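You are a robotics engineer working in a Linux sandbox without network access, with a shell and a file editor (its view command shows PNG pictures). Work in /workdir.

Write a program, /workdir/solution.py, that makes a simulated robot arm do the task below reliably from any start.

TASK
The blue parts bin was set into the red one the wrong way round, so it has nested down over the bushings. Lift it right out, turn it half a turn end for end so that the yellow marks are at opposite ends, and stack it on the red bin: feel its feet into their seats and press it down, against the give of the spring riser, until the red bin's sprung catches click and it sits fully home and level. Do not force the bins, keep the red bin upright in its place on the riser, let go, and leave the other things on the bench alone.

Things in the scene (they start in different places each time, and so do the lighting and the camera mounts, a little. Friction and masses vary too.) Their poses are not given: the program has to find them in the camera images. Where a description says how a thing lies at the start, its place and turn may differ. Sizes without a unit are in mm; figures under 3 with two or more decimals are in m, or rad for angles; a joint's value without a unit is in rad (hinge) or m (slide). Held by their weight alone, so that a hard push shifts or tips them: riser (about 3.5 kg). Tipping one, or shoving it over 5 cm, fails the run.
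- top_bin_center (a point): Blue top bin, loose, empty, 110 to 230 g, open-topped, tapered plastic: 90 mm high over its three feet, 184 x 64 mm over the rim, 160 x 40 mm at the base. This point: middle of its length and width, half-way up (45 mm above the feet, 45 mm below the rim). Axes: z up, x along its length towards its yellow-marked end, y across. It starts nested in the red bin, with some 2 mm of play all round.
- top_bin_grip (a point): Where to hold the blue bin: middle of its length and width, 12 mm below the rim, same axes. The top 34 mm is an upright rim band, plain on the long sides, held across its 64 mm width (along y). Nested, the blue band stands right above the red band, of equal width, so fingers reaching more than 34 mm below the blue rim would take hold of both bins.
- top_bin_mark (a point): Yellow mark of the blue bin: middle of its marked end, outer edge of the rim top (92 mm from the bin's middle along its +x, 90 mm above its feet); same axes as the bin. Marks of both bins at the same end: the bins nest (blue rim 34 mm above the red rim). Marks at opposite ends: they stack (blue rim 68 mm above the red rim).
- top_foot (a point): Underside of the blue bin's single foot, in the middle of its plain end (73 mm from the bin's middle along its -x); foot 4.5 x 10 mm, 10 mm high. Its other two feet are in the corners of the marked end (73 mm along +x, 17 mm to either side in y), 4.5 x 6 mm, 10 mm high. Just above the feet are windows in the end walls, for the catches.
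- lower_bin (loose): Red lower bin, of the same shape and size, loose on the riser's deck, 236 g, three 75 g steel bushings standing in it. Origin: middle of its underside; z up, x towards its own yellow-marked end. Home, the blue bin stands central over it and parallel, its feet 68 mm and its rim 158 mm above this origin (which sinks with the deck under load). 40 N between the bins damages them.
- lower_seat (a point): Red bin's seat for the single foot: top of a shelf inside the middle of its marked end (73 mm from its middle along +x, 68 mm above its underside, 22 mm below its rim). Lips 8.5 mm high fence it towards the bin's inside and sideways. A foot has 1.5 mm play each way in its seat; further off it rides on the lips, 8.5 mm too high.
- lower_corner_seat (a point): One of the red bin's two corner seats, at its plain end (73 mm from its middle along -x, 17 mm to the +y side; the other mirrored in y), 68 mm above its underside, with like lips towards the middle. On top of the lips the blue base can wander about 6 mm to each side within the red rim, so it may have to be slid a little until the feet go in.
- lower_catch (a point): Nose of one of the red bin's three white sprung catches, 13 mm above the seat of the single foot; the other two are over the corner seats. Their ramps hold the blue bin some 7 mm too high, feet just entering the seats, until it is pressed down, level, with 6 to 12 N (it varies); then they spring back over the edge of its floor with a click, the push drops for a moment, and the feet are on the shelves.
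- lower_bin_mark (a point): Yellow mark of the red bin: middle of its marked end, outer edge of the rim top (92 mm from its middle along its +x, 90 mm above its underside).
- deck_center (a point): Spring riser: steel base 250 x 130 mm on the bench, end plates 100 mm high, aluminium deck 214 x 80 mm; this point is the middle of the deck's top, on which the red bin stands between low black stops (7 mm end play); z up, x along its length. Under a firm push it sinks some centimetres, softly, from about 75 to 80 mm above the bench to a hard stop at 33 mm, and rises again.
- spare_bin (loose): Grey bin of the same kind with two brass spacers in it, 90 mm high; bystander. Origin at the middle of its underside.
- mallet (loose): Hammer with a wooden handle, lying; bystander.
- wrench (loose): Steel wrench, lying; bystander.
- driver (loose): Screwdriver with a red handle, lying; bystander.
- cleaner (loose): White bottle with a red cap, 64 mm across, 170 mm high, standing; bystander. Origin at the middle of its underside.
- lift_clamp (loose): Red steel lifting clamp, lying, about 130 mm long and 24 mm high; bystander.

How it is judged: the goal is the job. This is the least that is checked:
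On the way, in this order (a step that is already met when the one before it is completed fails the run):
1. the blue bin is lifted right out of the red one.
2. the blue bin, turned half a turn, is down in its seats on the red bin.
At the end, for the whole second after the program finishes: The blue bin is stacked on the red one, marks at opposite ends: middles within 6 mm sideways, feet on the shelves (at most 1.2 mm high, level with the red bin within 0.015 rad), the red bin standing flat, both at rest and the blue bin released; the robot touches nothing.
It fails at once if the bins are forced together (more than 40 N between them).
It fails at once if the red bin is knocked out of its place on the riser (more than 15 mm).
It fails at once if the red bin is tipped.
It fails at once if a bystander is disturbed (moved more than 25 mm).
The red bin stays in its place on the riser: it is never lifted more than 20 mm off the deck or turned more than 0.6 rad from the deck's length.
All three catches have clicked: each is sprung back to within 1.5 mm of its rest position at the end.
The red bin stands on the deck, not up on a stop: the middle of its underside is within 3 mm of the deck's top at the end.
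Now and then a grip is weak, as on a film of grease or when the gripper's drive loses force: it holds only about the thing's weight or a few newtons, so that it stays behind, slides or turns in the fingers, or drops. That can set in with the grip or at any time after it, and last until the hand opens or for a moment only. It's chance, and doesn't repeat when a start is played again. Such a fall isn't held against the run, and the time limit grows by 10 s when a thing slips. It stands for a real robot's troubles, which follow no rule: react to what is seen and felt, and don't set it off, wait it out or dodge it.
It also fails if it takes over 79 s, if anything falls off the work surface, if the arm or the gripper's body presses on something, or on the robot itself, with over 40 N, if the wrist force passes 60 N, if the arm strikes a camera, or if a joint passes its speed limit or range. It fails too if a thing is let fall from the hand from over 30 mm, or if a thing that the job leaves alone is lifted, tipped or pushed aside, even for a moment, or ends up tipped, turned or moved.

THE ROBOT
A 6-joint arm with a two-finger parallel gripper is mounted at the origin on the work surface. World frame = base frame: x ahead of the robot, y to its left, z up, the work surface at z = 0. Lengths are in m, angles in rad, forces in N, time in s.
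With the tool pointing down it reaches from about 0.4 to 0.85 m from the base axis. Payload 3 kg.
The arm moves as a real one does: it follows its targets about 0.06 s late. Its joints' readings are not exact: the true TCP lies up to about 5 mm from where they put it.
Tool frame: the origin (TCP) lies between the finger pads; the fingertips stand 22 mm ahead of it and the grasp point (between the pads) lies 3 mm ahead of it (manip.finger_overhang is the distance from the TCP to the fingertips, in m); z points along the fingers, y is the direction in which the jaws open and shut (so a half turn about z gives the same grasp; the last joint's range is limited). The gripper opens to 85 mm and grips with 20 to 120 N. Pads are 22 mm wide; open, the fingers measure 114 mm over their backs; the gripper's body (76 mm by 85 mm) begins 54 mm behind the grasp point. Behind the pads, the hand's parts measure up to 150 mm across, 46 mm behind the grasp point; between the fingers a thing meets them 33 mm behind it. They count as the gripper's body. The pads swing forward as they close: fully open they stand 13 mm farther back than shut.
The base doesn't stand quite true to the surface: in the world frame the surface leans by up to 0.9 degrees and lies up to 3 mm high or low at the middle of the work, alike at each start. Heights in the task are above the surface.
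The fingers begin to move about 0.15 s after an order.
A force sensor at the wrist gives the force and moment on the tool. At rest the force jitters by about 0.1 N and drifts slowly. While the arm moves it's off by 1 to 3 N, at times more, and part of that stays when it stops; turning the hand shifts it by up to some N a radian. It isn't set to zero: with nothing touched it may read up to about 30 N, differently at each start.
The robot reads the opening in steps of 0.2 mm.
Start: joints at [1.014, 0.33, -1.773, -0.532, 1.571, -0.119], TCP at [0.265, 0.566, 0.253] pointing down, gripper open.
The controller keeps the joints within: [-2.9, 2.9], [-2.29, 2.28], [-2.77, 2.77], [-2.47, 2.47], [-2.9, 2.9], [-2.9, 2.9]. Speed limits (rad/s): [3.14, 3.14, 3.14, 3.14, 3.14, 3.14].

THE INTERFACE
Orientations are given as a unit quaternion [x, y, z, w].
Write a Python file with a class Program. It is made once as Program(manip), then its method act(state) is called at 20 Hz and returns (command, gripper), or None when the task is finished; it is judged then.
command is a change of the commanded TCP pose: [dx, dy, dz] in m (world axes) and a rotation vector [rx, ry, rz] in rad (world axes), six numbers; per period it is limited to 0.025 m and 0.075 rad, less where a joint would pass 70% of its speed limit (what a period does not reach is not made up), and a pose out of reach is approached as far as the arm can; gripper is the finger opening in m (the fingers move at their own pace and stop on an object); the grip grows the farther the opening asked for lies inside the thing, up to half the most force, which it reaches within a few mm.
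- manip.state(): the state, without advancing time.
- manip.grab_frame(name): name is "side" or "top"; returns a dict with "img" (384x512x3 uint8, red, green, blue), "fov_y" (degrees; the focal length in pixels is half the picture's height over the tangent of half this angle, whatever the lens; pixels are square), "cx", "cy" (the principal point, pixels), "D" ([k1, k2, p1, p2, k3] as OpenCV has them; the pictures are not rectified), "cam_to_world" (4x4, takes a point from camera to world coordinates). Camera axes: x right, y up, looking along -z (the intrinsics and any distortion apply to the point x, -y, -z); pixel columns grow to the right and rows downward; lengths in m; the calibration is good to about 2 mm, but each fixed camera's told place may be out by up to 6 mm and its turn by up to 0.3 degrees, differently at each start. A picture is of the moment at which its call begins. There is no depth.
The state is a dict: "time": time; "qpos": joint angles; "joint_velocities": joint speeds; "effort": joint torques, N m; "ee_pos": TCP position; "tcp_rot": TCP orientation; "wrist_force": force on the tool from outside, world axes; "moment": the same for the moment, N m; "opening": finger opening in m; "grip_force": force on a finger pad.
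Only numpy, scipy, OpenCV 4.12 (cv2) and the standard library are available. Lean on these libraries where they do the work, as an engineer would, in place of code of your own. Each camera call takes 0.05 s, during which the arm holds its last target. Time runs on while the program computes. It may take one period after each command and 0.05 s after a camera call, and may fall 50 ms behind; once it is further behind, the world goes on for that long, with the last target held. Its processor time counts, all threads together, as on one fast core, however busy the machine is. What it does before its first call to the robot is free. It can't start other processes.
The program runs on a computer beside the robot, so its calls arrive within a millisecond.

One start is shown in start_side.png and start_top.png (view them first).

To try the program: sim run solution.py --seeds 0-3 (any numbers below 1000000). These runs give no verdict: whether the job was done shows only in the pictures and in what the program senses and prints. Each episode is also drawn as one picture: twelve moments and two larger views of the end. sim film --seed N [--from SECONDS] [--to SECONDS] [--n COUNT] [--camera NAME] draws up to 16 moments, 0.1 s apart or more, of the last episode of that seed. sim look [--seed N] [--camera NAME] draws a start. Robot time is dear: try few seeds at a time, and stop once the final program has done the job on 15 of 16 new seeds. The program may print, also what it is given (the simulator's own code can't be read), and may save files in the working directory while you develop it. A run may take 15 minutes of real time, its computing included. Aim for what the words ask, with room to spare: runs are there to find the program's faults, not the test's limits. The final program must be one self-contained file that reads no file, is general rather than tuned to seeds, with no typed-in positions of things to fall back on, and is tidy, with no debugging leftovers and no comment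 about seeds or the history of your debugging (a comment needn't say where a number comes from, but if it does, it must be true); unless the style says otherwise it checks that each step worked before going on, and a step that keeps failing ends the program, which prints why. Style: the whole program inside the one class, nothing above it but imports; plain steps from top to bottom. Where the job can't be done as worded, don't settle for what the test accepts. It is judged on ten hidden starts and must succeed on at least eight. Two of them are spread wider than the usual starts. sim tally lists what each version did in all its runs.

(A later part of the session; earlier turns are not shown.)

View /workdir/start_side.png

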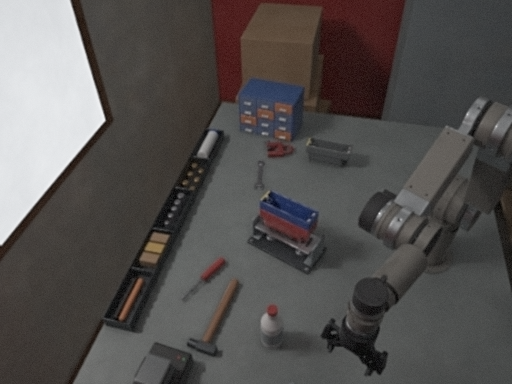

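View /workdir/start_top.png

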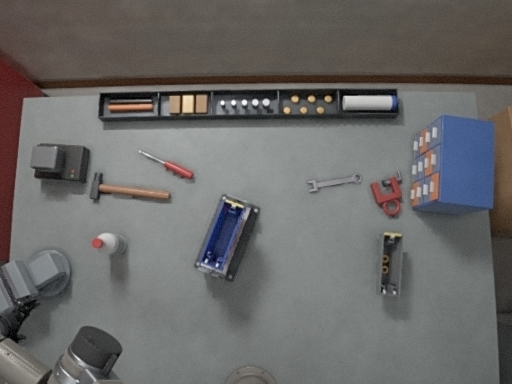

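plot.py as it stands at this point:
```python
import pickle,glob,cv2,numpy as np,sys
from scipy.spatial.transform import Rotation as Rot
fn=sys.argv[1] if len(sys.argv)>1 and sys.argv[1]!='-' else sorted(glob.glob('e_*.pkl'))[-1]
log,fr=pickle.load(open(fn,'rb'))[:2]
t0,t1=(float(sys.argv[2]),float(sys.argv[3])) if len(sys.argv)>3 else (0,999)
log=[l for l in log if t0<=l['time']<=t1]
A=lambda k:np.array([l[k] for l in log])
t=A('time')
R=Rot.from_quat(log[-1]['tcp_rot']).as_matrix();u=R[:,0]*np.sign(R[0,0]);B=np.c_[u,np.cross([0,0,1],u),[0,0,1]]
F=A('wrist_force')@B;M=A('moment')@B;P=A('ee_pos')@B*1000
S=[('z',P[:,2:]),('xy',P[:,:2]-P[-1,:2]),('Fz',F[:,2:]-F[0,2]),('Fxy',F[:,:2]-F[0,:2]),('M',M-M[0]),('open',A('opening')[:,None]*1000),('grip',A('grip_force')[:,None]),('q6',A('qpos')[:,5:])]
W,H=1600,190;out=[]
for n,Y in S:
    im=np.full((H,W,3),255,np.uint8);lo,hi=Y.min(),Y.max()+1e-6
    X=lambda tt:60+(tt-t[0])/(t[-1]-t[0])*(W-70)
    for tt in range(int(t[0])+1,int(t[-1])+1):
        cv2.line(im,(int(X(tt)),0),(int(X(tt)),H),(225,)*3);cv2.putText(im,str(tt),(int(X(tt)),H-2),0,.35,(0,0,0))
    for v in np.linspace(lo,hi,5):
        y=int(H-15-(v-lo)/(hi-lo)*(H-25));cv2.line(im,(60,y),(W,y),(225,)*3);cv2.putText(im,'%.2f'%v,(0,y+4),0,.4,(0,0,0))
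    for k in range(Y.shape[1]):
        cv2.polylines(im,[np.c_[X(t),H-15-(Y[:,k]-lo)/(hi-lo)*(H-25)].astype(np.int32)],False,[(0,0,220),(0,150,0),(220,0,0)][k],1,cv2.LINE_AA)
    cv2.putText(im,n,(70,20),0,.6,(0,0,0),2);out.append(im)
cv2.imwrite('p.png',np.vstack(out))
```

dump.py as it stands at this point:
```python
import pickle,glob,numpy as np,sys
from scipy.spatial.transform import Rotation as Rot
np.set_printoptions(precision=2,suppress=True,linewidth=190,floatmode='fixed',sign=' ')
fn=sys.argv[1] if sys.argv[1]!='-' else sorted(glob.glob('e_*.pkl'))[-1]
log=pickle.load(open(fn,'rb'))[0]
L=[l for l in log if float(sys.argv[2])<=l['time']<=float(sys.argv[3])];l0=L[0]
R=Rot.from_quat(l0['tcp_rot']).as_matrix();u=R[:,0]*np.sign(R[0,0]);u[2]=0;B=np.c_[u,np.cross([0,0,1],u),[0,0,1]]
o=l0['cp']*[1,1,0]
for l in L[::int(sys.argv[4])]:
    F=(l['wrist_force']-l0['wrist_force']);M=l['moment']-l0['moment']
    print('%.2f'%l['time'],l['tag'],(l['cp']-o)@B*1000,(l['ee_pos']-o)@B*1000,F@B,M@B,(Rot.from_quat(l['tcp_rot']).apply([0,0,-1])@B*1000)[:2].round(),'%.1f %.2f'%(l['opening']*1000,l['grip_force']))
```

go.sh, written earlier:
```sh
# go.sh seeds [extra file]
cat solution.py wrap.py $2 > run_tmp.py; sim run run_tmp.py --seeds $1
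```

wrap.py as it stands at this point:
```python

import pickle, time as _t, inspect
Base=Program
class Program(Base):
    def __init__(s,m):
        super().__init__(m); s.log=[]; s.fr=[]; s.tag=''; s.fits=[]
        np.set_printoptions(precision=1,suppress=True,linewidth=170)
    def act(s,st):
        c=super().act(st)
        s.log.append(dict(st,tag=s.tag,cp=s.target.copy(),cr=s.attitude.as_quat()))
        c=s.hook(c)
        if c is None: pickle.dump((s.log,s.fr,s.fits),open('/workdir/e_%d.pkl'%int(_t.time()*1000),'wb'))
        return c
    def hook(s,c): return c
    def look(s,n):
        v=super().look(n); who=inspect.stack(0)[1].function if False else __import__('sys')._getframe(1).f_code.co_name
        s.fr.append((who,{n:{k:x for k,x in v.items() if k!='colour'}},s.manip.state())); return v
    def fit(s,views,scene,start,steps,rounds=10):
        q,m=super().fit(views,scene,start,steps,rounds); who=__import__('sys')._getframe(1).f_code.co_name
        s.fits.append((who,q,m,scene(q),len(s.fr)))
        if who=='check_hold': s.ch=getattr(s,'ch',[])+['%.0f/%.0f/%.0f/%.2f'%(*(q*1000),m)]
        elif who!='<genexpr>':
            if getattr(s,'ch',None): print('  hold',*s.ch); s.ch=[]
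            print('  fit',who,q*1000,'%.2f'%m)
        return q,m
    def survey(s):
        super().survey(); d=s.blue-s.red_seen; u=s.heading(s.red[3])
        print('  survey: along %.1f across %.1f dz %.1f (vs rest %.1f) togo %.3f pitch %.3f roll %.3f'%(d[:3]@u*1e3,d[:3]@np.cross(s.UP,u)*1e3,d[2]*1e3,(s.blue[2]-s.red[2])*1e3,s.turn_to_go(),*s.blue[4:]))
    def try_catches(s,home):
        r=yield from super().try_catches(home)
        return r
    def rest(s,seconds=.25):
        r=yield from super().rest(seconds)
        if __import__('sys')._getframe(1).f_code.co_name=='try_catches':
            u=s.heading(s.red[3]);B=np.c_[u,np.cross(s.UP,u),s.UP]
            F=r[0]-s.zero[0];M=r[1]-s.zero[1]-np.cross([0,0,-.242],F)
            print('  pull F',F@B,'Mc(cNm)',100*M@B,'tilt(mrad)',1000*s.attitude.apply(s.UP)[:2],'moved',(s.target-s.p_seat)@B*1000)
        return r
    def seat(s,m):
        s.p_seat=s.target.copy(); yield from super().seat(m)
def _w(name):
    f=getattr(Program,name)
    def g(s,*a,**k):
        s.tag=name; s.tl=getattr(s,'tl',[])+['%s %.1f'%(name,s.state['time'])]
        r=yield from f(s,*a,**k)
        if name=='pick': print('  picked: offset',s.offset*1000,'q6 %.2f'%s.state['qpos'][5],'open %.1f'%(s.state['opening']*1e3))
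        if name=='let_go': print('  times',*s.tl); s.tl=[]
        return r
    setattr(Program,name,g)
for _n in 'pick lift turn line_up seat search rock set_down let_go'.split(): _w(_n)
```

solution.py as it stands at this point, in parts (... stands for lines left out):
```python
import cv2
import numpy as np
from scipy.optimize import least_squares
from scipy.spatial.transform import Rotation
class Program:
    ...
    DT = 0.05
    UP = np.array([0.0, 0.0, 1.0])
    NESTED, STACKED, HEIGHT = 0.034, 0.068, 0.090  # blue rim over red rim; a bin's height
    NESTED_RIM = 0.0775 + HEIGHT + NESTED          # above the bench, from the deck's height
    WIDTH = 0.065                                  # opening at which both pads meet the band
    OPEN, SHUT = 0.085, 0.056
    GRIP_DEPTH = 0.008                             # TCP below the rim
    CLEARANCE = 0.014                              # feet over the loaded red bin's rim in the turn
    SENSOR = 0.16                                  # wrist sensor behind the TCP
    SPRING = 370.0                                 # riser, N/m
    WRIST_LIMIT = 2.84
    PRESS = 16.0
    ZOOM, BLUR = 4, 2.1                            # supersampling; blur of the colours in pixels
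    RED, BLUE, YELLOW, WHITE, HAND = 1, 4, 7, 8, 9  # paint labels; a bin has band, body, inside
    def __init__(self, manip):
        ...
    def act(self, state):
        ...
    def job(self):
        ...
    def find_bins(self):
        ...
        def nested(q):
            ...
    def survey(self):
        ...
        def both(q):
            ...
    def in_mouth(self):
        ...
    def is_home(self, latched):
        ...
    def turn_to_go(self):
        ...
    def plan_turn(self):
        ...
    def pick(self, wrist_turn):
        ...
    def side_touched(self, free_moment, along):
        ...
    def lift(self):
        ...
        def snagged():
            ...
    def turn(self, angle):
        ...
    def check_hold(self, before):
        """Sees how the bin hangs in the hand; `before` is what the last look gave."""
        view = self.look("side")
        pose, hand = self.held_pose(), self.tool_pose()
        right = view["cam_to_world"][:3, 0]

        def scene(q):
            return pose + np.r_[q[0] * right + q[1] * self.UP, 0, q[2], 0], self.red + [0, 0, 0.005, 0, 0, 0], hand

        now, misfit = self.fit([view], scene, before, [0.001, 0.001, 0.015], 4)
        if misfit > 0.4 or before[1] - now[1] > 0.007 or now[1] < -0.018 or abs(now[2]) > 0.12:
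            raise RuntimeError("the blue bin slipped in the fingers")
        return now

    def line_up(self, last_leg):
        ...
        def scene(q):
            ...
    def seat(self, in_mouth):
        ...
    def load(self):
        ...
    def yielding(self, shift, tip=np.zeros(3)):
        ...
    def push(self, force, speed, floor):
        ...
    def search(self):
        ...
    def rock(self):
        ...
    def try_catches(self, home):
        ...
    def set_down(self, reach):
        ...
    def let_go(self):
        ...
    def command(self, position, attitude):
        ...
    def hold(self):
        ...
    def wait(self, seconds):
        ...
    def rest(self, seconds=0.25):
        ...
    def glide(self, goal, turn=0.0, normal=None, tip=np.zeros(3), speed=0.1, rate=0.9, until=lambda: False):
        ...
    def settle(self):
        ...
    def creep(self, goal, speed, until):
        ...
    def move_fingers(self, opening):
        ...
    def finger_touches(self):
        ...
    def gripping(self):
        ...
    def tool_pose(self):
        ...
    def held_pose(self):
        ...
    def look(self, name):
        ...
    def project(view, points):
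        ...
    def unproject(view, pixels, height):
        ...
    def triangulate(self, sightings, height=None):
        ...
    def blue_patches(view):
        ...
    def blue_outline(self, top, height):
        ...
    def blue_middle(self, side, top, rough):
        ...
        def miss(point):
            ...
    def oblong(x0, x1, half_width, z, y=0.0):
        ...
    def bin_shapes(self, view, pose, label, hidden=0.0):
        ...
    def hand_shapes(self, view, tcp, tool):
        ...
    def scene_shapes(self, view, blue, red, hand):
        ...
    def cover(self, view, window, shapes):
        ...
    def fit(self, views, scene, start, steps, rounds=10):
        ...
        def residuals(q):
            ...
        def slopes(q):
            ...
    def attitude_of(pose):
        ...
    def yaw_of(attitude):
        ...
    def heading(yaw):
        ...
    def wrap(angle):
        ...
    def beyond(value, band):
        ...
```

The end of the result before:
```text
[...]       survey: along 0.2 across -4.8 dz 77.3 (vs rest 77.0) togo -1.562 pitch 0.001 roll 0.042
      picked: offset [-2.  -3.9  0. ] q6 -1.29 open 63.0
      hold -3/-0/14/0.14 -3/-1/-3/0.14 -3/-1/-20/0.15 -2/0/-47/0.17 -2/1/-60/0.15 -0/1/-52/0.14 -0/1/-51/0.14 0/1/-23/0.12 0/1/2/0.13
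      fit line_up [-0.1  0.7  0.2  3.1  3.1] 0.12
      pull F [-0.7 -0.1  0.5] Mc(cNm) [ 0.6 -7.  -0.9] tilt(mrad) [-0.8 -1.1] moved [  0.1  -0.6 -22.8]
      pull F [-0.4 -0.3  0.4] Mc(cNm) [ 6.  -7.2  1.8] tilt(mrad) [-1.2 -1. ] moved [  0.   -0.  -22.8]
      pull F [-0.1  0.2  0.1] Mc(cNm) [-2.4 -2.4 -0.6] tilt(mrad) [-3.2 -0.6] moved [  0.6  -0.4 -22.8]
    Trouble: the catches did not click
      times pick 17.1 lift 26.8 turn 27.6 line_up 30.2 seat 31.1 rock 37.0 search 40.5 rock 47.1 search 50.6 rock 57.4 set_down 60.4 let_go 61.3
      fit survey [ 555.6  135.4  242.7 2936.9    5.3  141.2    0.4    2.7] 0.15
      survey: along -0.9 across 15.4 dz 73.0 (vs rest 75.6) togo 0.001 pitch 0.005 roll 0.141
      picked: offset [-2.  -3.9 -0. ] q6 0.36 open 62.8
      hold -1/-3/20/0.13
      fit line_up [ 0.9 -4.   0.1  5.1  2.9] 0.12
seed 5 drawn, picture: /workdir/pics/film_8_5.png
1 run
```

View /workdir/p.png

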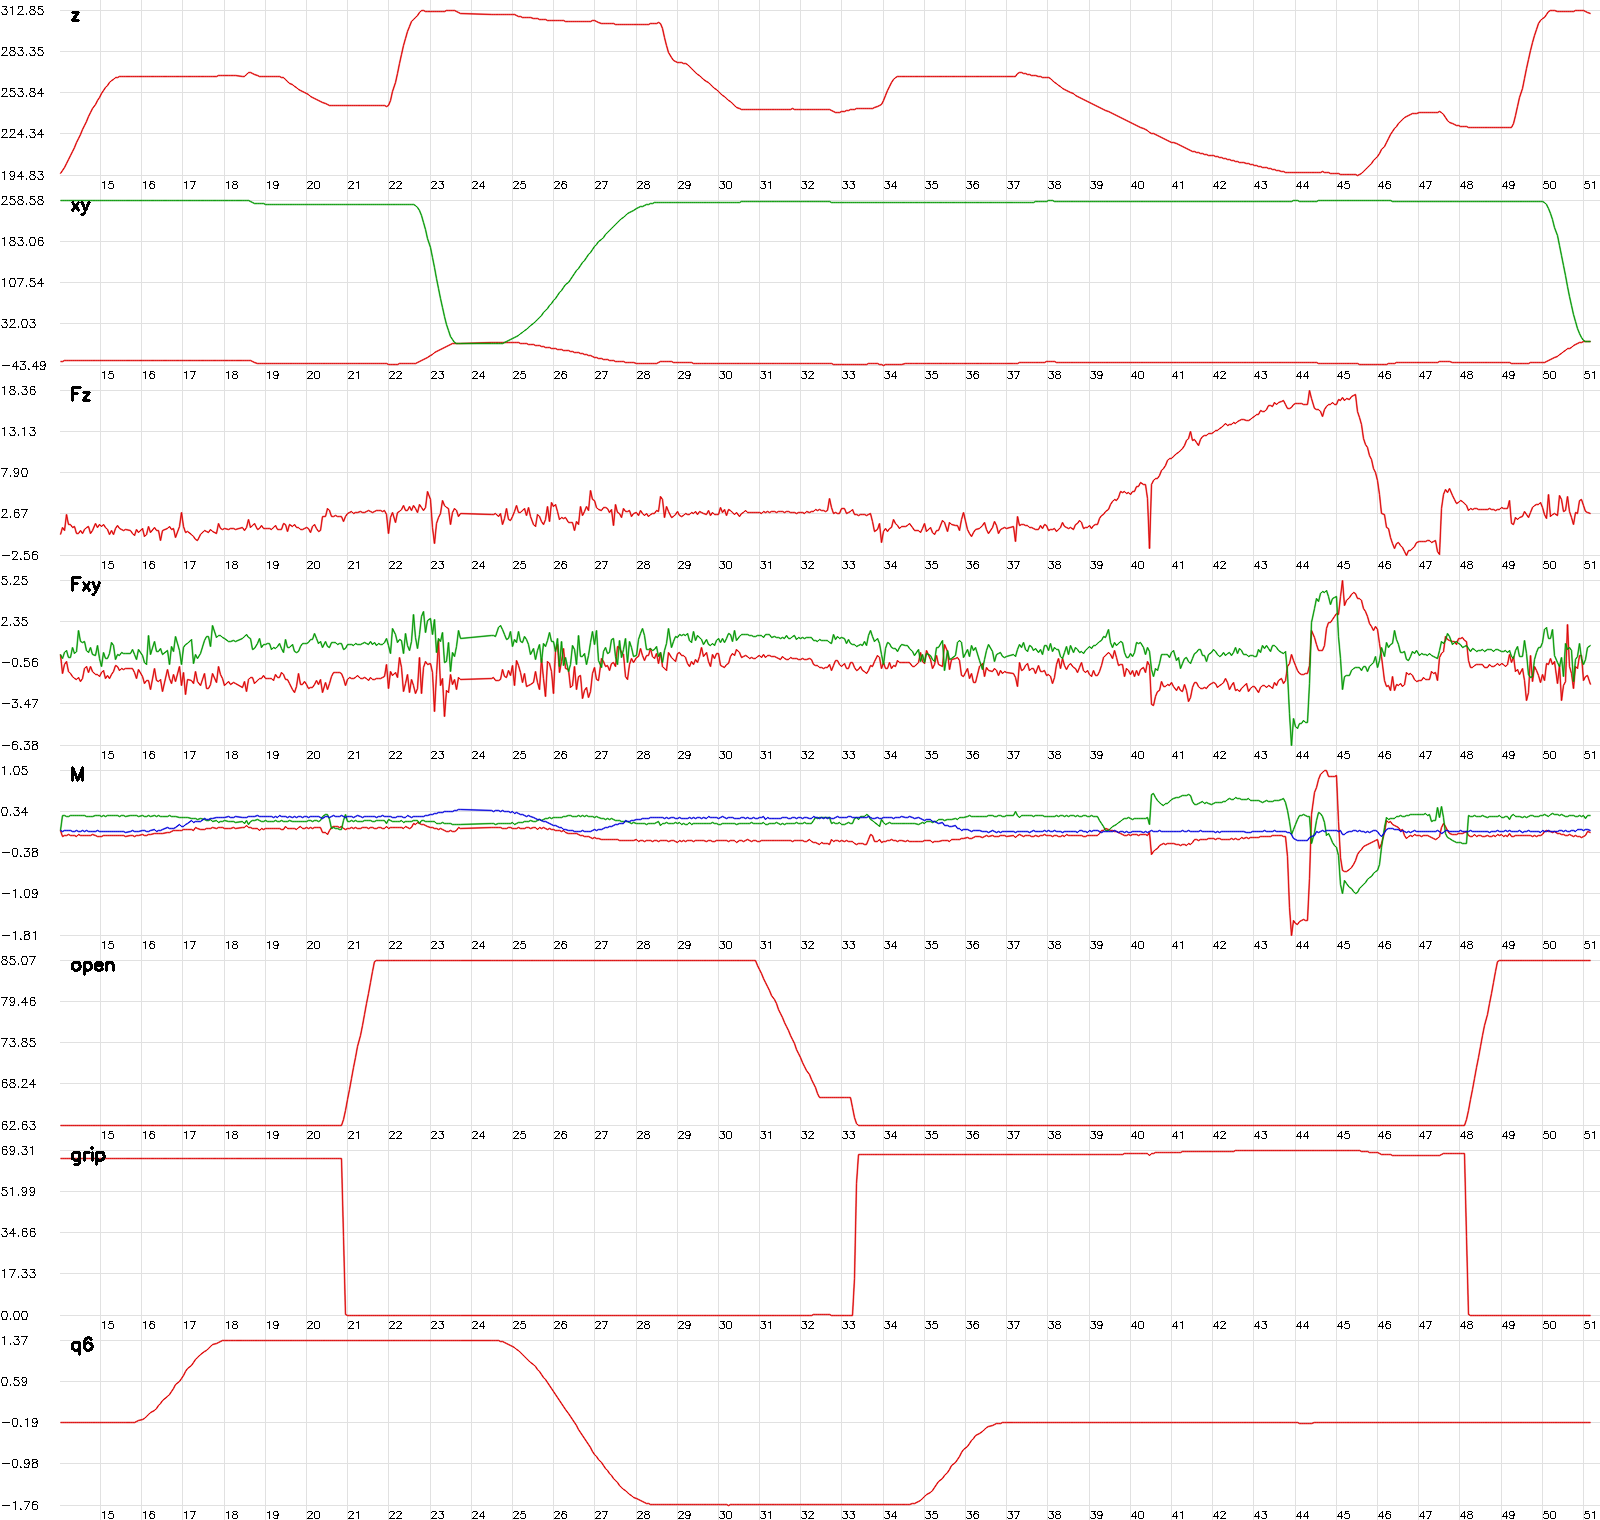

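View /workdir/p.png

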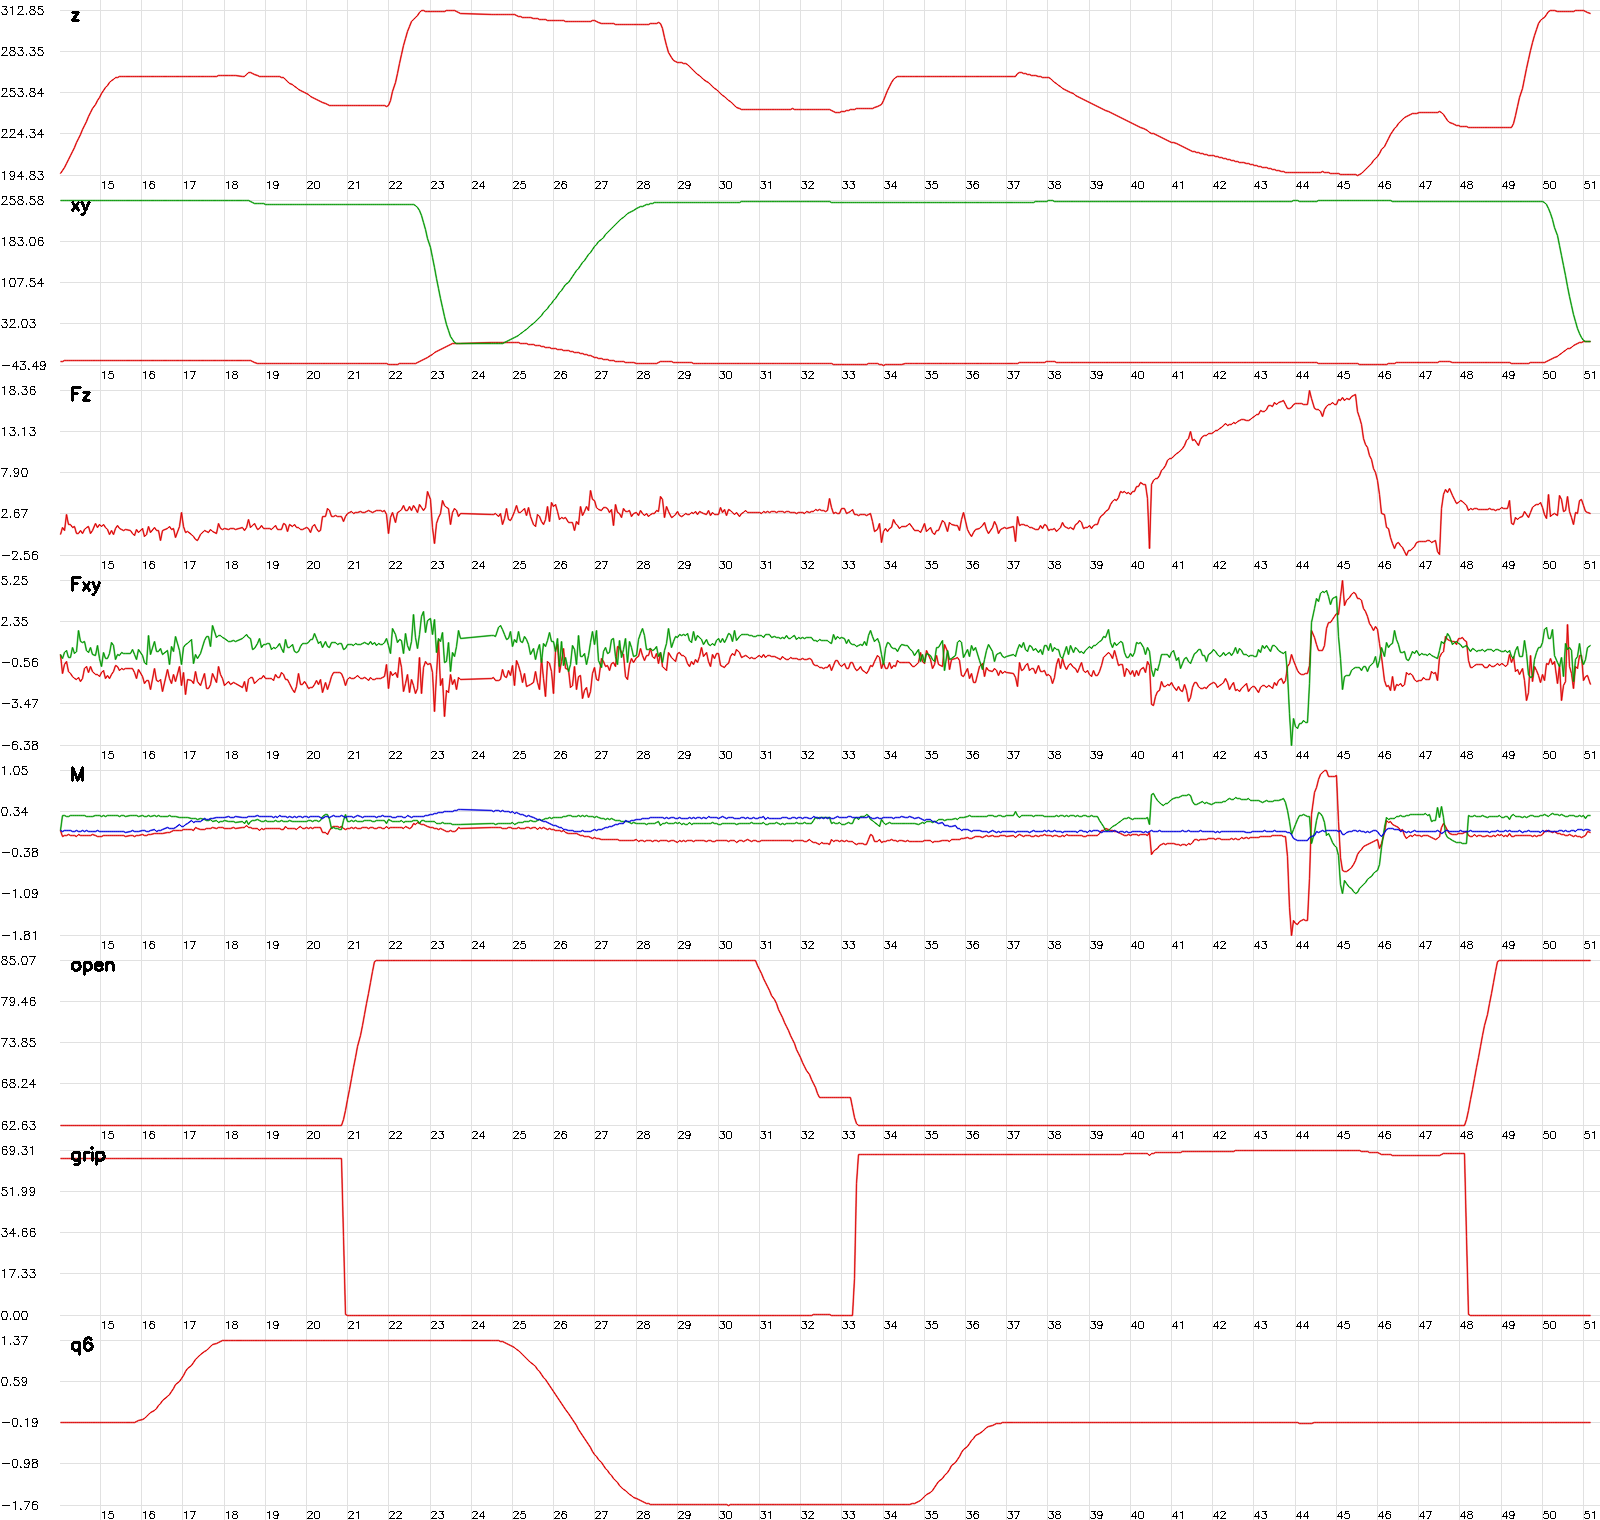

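```bash
cd /workdir; sim film --seed 5 --from 31 --to 66 --n 12 --camera side
```

View /workdir/pics/film_8_5.png

```text
picture: /workdir/pics/part_0_5.png
```

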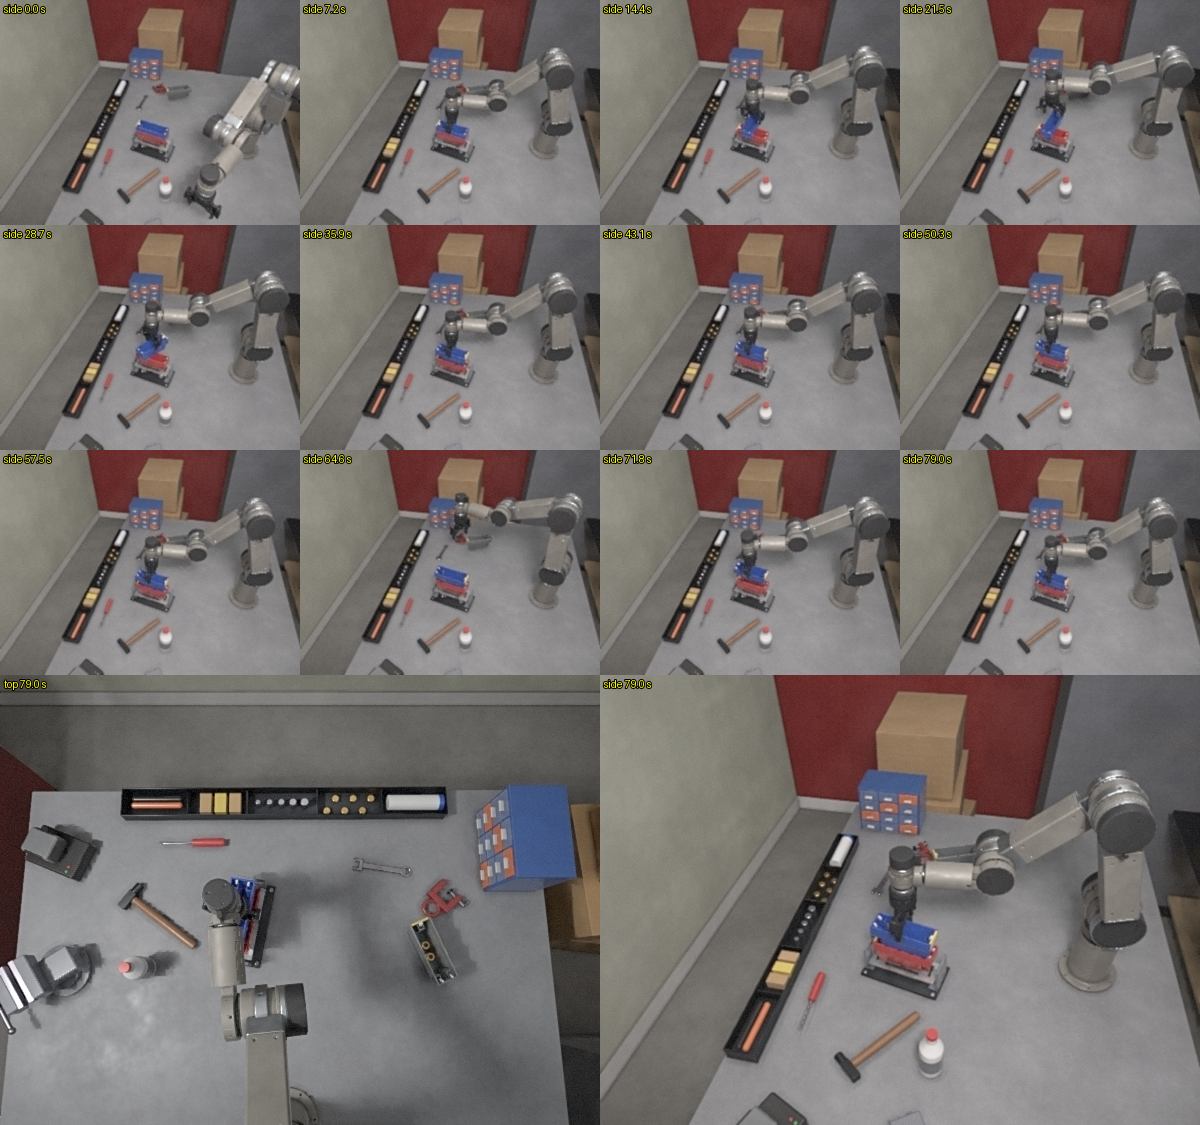

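```bash
cd /workdir; python3 - <<'E'
s=open('wrap.py').read()
s=s.replace("        if c is None: pickle","        if st['time']>getattr(s,'tmax',77.5): c=None; print('WRAPPER STOP')\n        if c is None: pickle")
open('wrap.py','w').write(s)
s=open('solution.py').read()
def rep(a,b):
    global s
    assert s.count(a)==1,a
    s=s.replace(a,b)
rep("now[1] < -0.018 or abs(now[2]) > 0.12","now[1] < -0.018 or abs(now[2]) > 0.25")
open('solution.py','w').write(s)
E
cat > x.py <<'E'

_B2=Program
class Program(_B2):
    def seat(s,m):
        u=s.heading(s.red[3]);n=np.cross(s.UP,u);p0=s.target.copy()
        home=s.target[2]+s.red[2]+s.STACKED-s.held_pose()[2];print('home',home)
        s.zero=yield from s.rest(.4)
        def at(e,h,a=0): return np.r_[(p0+e*n+a*u)[:2],home+h]
        yield from s.glide(at(.005,.02),speed=.02); yield from s.settle()
        yield from s.push(3.5,.01,home-.02); h=s.target[2]-home; print('h',h)
        yield from s.wait(.4); s.look('side')
        for e in(-.005,.005):
            yield from s.creep(at(e,h),.003,lambda:False); yield from s.wait(.3); s.look('side')
        yield from s.glide(at(.005,.02),speed=.02)
        for e in(.0045,-.0045,-.003,.003):
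            yield from s.glide(at(e,.02),speed=.02); yield from s.settle()
            yield from s.push(10,.014,home-.05); yield from s.wait(.3); s.look('side')
            print(e,s.target[2]-home,s.load())
            yield from s.glide(at(e,.014),speed=.03); f,_=yield from s.rest(); print(' pull',f[2]-s.zero[0][2])
            if f[2]-s.zero[0][2]<-1: break
            yield from s.glide(at(e,.02),speed=.03)
        s.tmax=0; yield s.hold()
E
sh go.sh 0 x.py; python3 plot.py - 15 80
```

View /workdir/p.png

```text
seed 0: ran (47.55 s, 0.6 s of it while the program computed)
  peaks (forces smoothed over 0.04 s; joint_speed as a share of its limit): {'wrist_N': 8.65, 'joint_speed': 0.41}
  printed:
      fit find_bins [ 593.6   59.4 5846.2] 0.10
    Trouble: the fingers did not close on the band
      times pick 0.0 set_down 7.0 let_go 8.3
      fit survey [ 600.    54.7  199.6 5847.3    6.6   30.4   -1.1   -4.2] 0.16
      survey: along 1.3 across 0.6 dz 37.4 (vs rest 33.2) togo 3.140 pitch 0.007 roll 0.030
      picked: offset [-2.2 -4.7  0. ] q6 0.40 open 62.8
      hold -0/-4/20/0.16 -0/-4/21/0.16 -1/-4/5/0.17 -1/-3/4/0.17 -1/-3/-18/0.15 -1/-3/-27/0.15 -1/-2/-43/0.15 -1/-2/-44/0.15 -2/-3/-54/0.16 -6/-7/-112/0.19 -7/-2/-9/0.24 -5/0/28/0.23 -3/-0/-7/0.21 -3/-2/-16/0.18 -3/-2/-7/0.18 -2/-3/-13/0.16
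      fit line_up [ 3.1 -3.8 -0.1  2.1  7.3] 0.12
    home 0.22465589915879625
    h 0.010499999999999982
    0.0045 -0.006600002675071964 (array([-0.3, -0.7,  8.8]), array([-0.1,  0.1, -0.1]))
     pull 0.034655738451135676
    -0.0045 -0.015000044615506247 (array([-0.8, -0.6,  9. ]), array([-0.2,  0. , -0. ]))
     pull -4.504880182487248
    WRAPPER STOP
seed 0 drawn, picture: /workdir/pics/film_9_0.png
1 run
```

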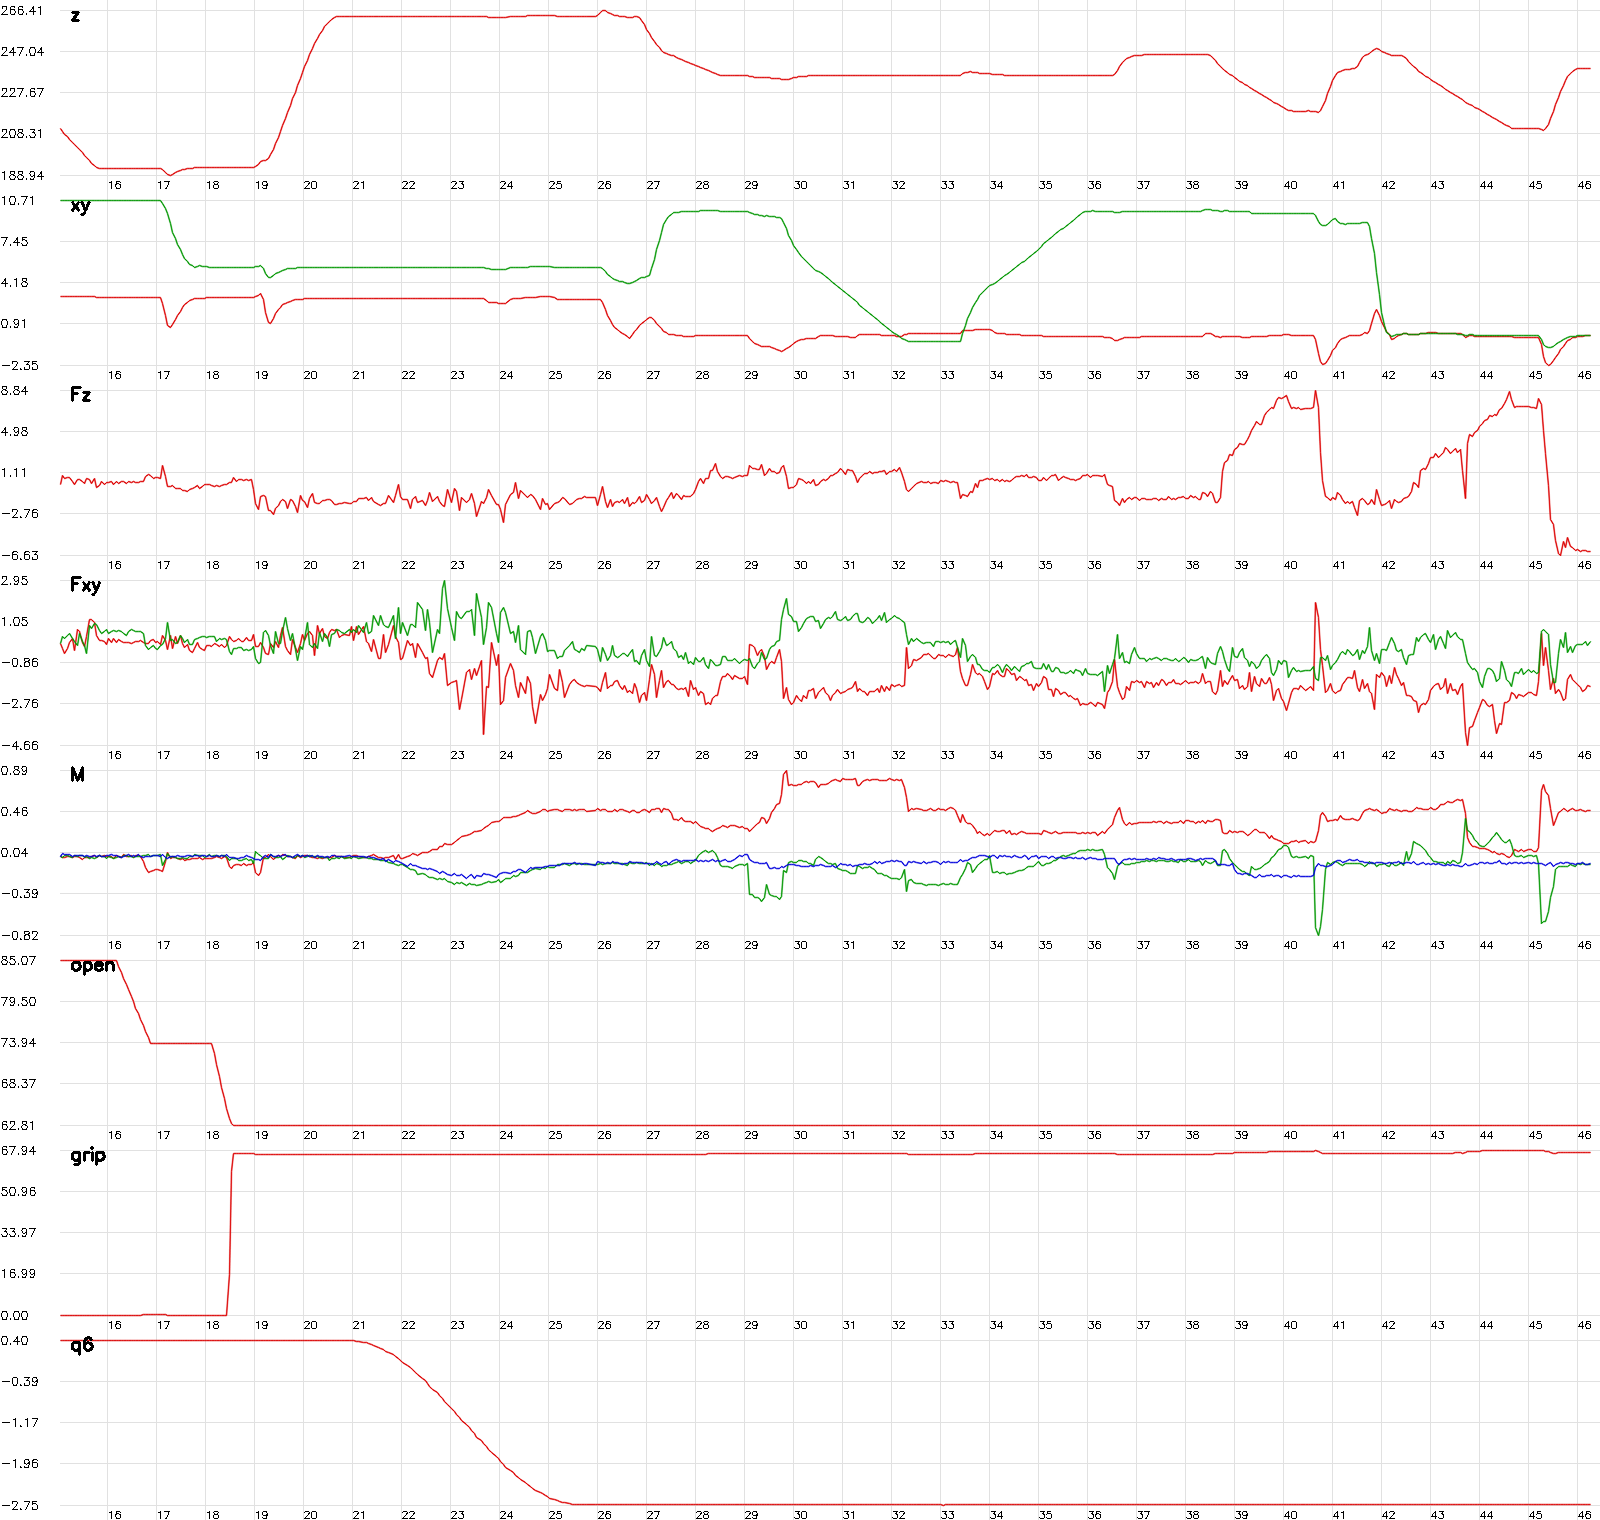

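```bash
cd /workdir; python3 dump.py - 4.4 8.6 2
```

```text
4.40 pick [   0.00    0.00  192.39] [ -0.06   0.07 192.75] [ 0.00  0.00  0.00] [ 0.00  0.00  0.00] [-1.00  1.00] 85.1 0.00
4.50 pick [   0.00    0.00  192.39] [ -0.05   0.08 192.76] [ 0.39  0.06  0.16] [-0.00  0.01  0.00] [-1.00  1.00] 85.1 0.00
4.60 pick [   0.00    0.00  192.39] [ -0.05   0.08 192.76] [ 0.34  0.10  0.12] [-0.01 -0.01 -0.00] [-1.00  1.00] 85.1 0.00
4.70 pick [   0.00    0.00  192.39] [ -0.05   0.08 192.76] [ 0.21  0.08  0.16] [-0.00 -0.01  0.01] [-1.00  1.00] 85.1 0.00
4.80 pick [   0.00    0.00  192.39] [ -0.05   0.08 192.76] [ 0.34  0.07  0.10] [-0.01 -0.00 -0.01] [-1.00  1.00] 84.2 0.00
4.90 pick [   0.00    0.00  192.39] [ -0.05   0.08 192.76] [ 0.34  0.09  0.14] [ 0.01  0.00  0.00] [-1.00  1.00] 82.5 0.00
5.00 pick [   0.00    0.00  192.39] [ -0.05   0.08 192.76] [ 0.26  0.03  0.24] [ 0.02 -0.00  0.01] [-1.00  1.00] 81.1 0.00
5.10 pick [   0.00    0.00  192.39] [ -0.05   0.08 192.76] [ 0.31 -0.02  0.13] [-0.01 -0.01  0.00] [-1.00  1.00] 79.5 0.00
5.20 pick [   0.00    0.00  192.39] [ -0.05   0.08 192.76] [ 0.22 -0.06  0.08] [ 0.01  0.00 -0.00] [-1.00  1.00] 77.8 0.00
5.30 pick [   0.00    0.00  192.39] [ -0.05   0.07 192.76] [ 0.43 -0.51  0.31] [-0.10 -0.01 -0.01] [-1.00  1.00] 76.2 0.23
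5.40 pick [   0.00    0.00  192.39] [ -0.04   0.07 192.76] [ 0.08 -0.46  0.42] [-0.11  0.02 -0.00] [-1.00  1.00] 74.6 0.25
5.50 pick [ -0.00  -0.40 192.41] [ -0.05   0.07 192.76] [ 0.20 -0.54  0.25] [-0.08  0.01 -0.01] [-1.00  1.00] 74.6 0.24
5.60 pick [ -0.02  -2.99 192.57] [ -0.01   0.01 192.76] [ 0.05  0.06  0.31] [-0.01  0.04 -0.01] [-1.00  1.00] 74.6 0.13
5.70 pick [ -0.04  -5.58 192.74] [ -0.56  -2.58 190.79] [ 0.60 -0.27  0.78] [ 0.02 -0.02 -0.02] [ 3.00  2.00] 74.6 0.00
5.80 pick [ -0.05  -5.98 192.76] [ -0.58  -5.35 189.77] [ 0.64  0.08  0.25] [ 0.02 -0.02 -0.01] [ 4.00  3.00] 74.6 0.00
5.90 pick [ -0.05  -5.98 192.76] [ -0.33  -5.97 190.88] [ 0.72 -0.21  0.75] [ 0.01 -0.01  0.00] [ 2.00  2.00] 74.6 0.00
6.00 pick [ -0.05  -5.98 192.76] [ -0.19  -5.93 191.87] [ 0.76  0.68  0.70] [ 0.02 -0.01  0.01] [ 1.00  2.00] 74.6 0.00
6.10 pick [ -0.05  -5.98 192.76] [ -0.11  -5.90 192.53] [ 0.31  0.68  0.34] [ 0.02 -0.01  0.00] [-0.00  1.00] 74.6 0.00
6.20 pick [ -0.05  -5.98 192.76] [ -0.06  -5.88 192.91] [ 0.40  0.38  0.30] [ 0.02 -0.02  0.01] [-1.00  1.00] 74.6 0.00
6.30 pick [ -0.05  -5.98 192.76] [ -0.03  -5.87 193.13] [ 0.35  0.14  0.12] [ 0.02 -0.02 -0.01] [-1.00  1.00] 73.3 0.00
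6.40 pick [ -0.05  -5.98 192.76] [ -0.01  -5.86 193.25] [ 0.46  0.31  0.02] [ 0.03 -0.02 -0.01] [-1.00  1.00] 70.4 0.00
6.50 pick [ -0.05  -5.98 192.76] [ -0.01  -5.86 193.31] [ 0.43  0.46  0.16] [ 0.01 -0.02  0.01] [-1.00  1.00] 67.5 0.00
6.60 pick [ -0.05  -5.98 192.76] [ -0.00  -5.86 193.35] [ 0.42  0.23  0.13] [ 0.02  0.00 -0.01] [-1.00  1.00] 64.6 0.00
6.70 pick [ -0.05  -5.98 192.76] [  0.00  -5.85 193.39] [ 0.72  0.51  0.32] [-0.03 -0.04 -0.01] [-2.00  1.00] 62.8 64.73
6.80 pick [ -0.05  -5.98 192.76] [  0.00  -5.85 193.39] [ 0.46  0.45  0.50] [-0.05 -0.03 -0.02] [-2.00  1.00] 62.8 65.24
6.90 pick [ -0.05  -5.98 192.76] [  0.00  -5.85 193.39] [ 0.45  0.25  0.51] [-0.04 -0.03 -0.02] [-2.00  1.00] 62.8 65.24
7.00 pick [ -0.05  -5.98 192.76] [  0.00  -5.85 193.38] [ 0.26  0.57 -0.01] [-0.02 -0.01 -0.01] [-2.00  1.00] 63.9 4.93
7.10 set_down [ -0.05  -5.98 192.76] [  0.00  -5.85 193.38] [ 0.27  0.49 -0.03] [-0.01 -0.00 -0.00] [-2.00  1.00] 63.9 3.86
7.20 set_down [ -0.05  -5.98 192.76] [ -0.00  -5.85 193.38] [ 0.29  0.46 -0.09] [-0.01 -0.01 -0.01] [-2.00  1.00] 63.9 3.82
7.30 set_down [ -0.05  -5.98 192.76] [ -0.00  -5.85 193.38] [ 0.33  0.43 -0.04] [ 0.01 -0.02 -0.01] [-2.00  1.00] 63.9 3.81
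7.40 set_down [ -0.05  -5.98 191.29] [ -0.00  -5.85 193.38] [ 0.56  0.45  0.12] [-0.01 -0.03 -0.02] [-2.00  1.00] 63.9 3.81
7.50 set_down [ -0.05  -5.98 189.82] [ -0.02  -5.86 193.39] [ 0.21  0.23 -0.05] [-0.04  0.04 -0.02] [-4.00 -0.00] 63.9 3.70
7.60 set_down [ -0.05  -5.98 188.35] [  0.24  -5.75 193.74] [ 0.28  0.26 -0.32] [-0.09  0.03 -0.00] [-7.00 -1.00] 63.9 4.08
7.70 set_down [ -0.05  -5.98 186.88] [  0.39  -5.69 192.33] [ 0.29  0.31  0.33] [-0.11 -0.01 -0.02] [-7.00 -2.00] 63.9 3.78
7.80 set_down [ -0.05  -5.98 185.41] [  0.12  -5.57 189.61] [ 0.46  0.54  0.70] [-0.13 -0.00 -0.00] [-4.00 -2.00] 63.9 3.39
7.90 set_down [ -0.05  -5.98 183.94] [  0.01  -5.61 187.22] [ 0.30  0.49  1.19] [-0.10 -0.02  0.00] [-3.00 -1.00] 63.9 3.11
8.00 set_down [ -0.05  -5.98 182.47] [ -0.05  -5.64 185.19] [ 0.15 -0.41  0.83] [-0.08 -0.01  0.00] [-2.00 -1.00] 63.9 2.92
8.10 set_down [ -0.05  -5.98 181.00] [ -0.08  -5.65 183.40] [ 0.54  0.26  1.21] [-0.11 -0.01 -0.01] [-2.00 -1.00] 63.9 3.76
8.20 set_down [ -0.05  -5.98 179.53] [ -0.10  -5.66 181.76] [ 0.07 -0.06  1.04] [-0.11 -0.00 -0.01] [-1.00 -0.00] 63.9 3.87
8.30 let_go [ -0.05  -5.98 178.79] [ -0.01  -5.63 180.35] [ 0.28 -1.00  3.28] [-0.26  0.10 -0.05] [-2.00 -1.00] 63.2 70.13
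8.40 let_go [ -0.05  -5.98 178.79] [ -0.05  -5.63 179.48] [ 1.02  0.04  1.98] [ 0.04 -0.12 -0.00] [-1.00 -0.00] 63.2 70.05
8.50 let_go [ -0.05  -5.98 178.79] [ -0.06  -5.64 179.44] [ 1.00  0.31  1.70] [ 0.05 -0.12 -0.00] [-1.00 -0.00] 63.2 70.02
8.60 let_go [ -0.05  -5.98 178.79] [ -0.06  -5.64 179.44] [ 0.92  0.19  1.80] [ 0.02 -0.13 -0.01] [-1.00 -0.00] 63.2 70.02
```

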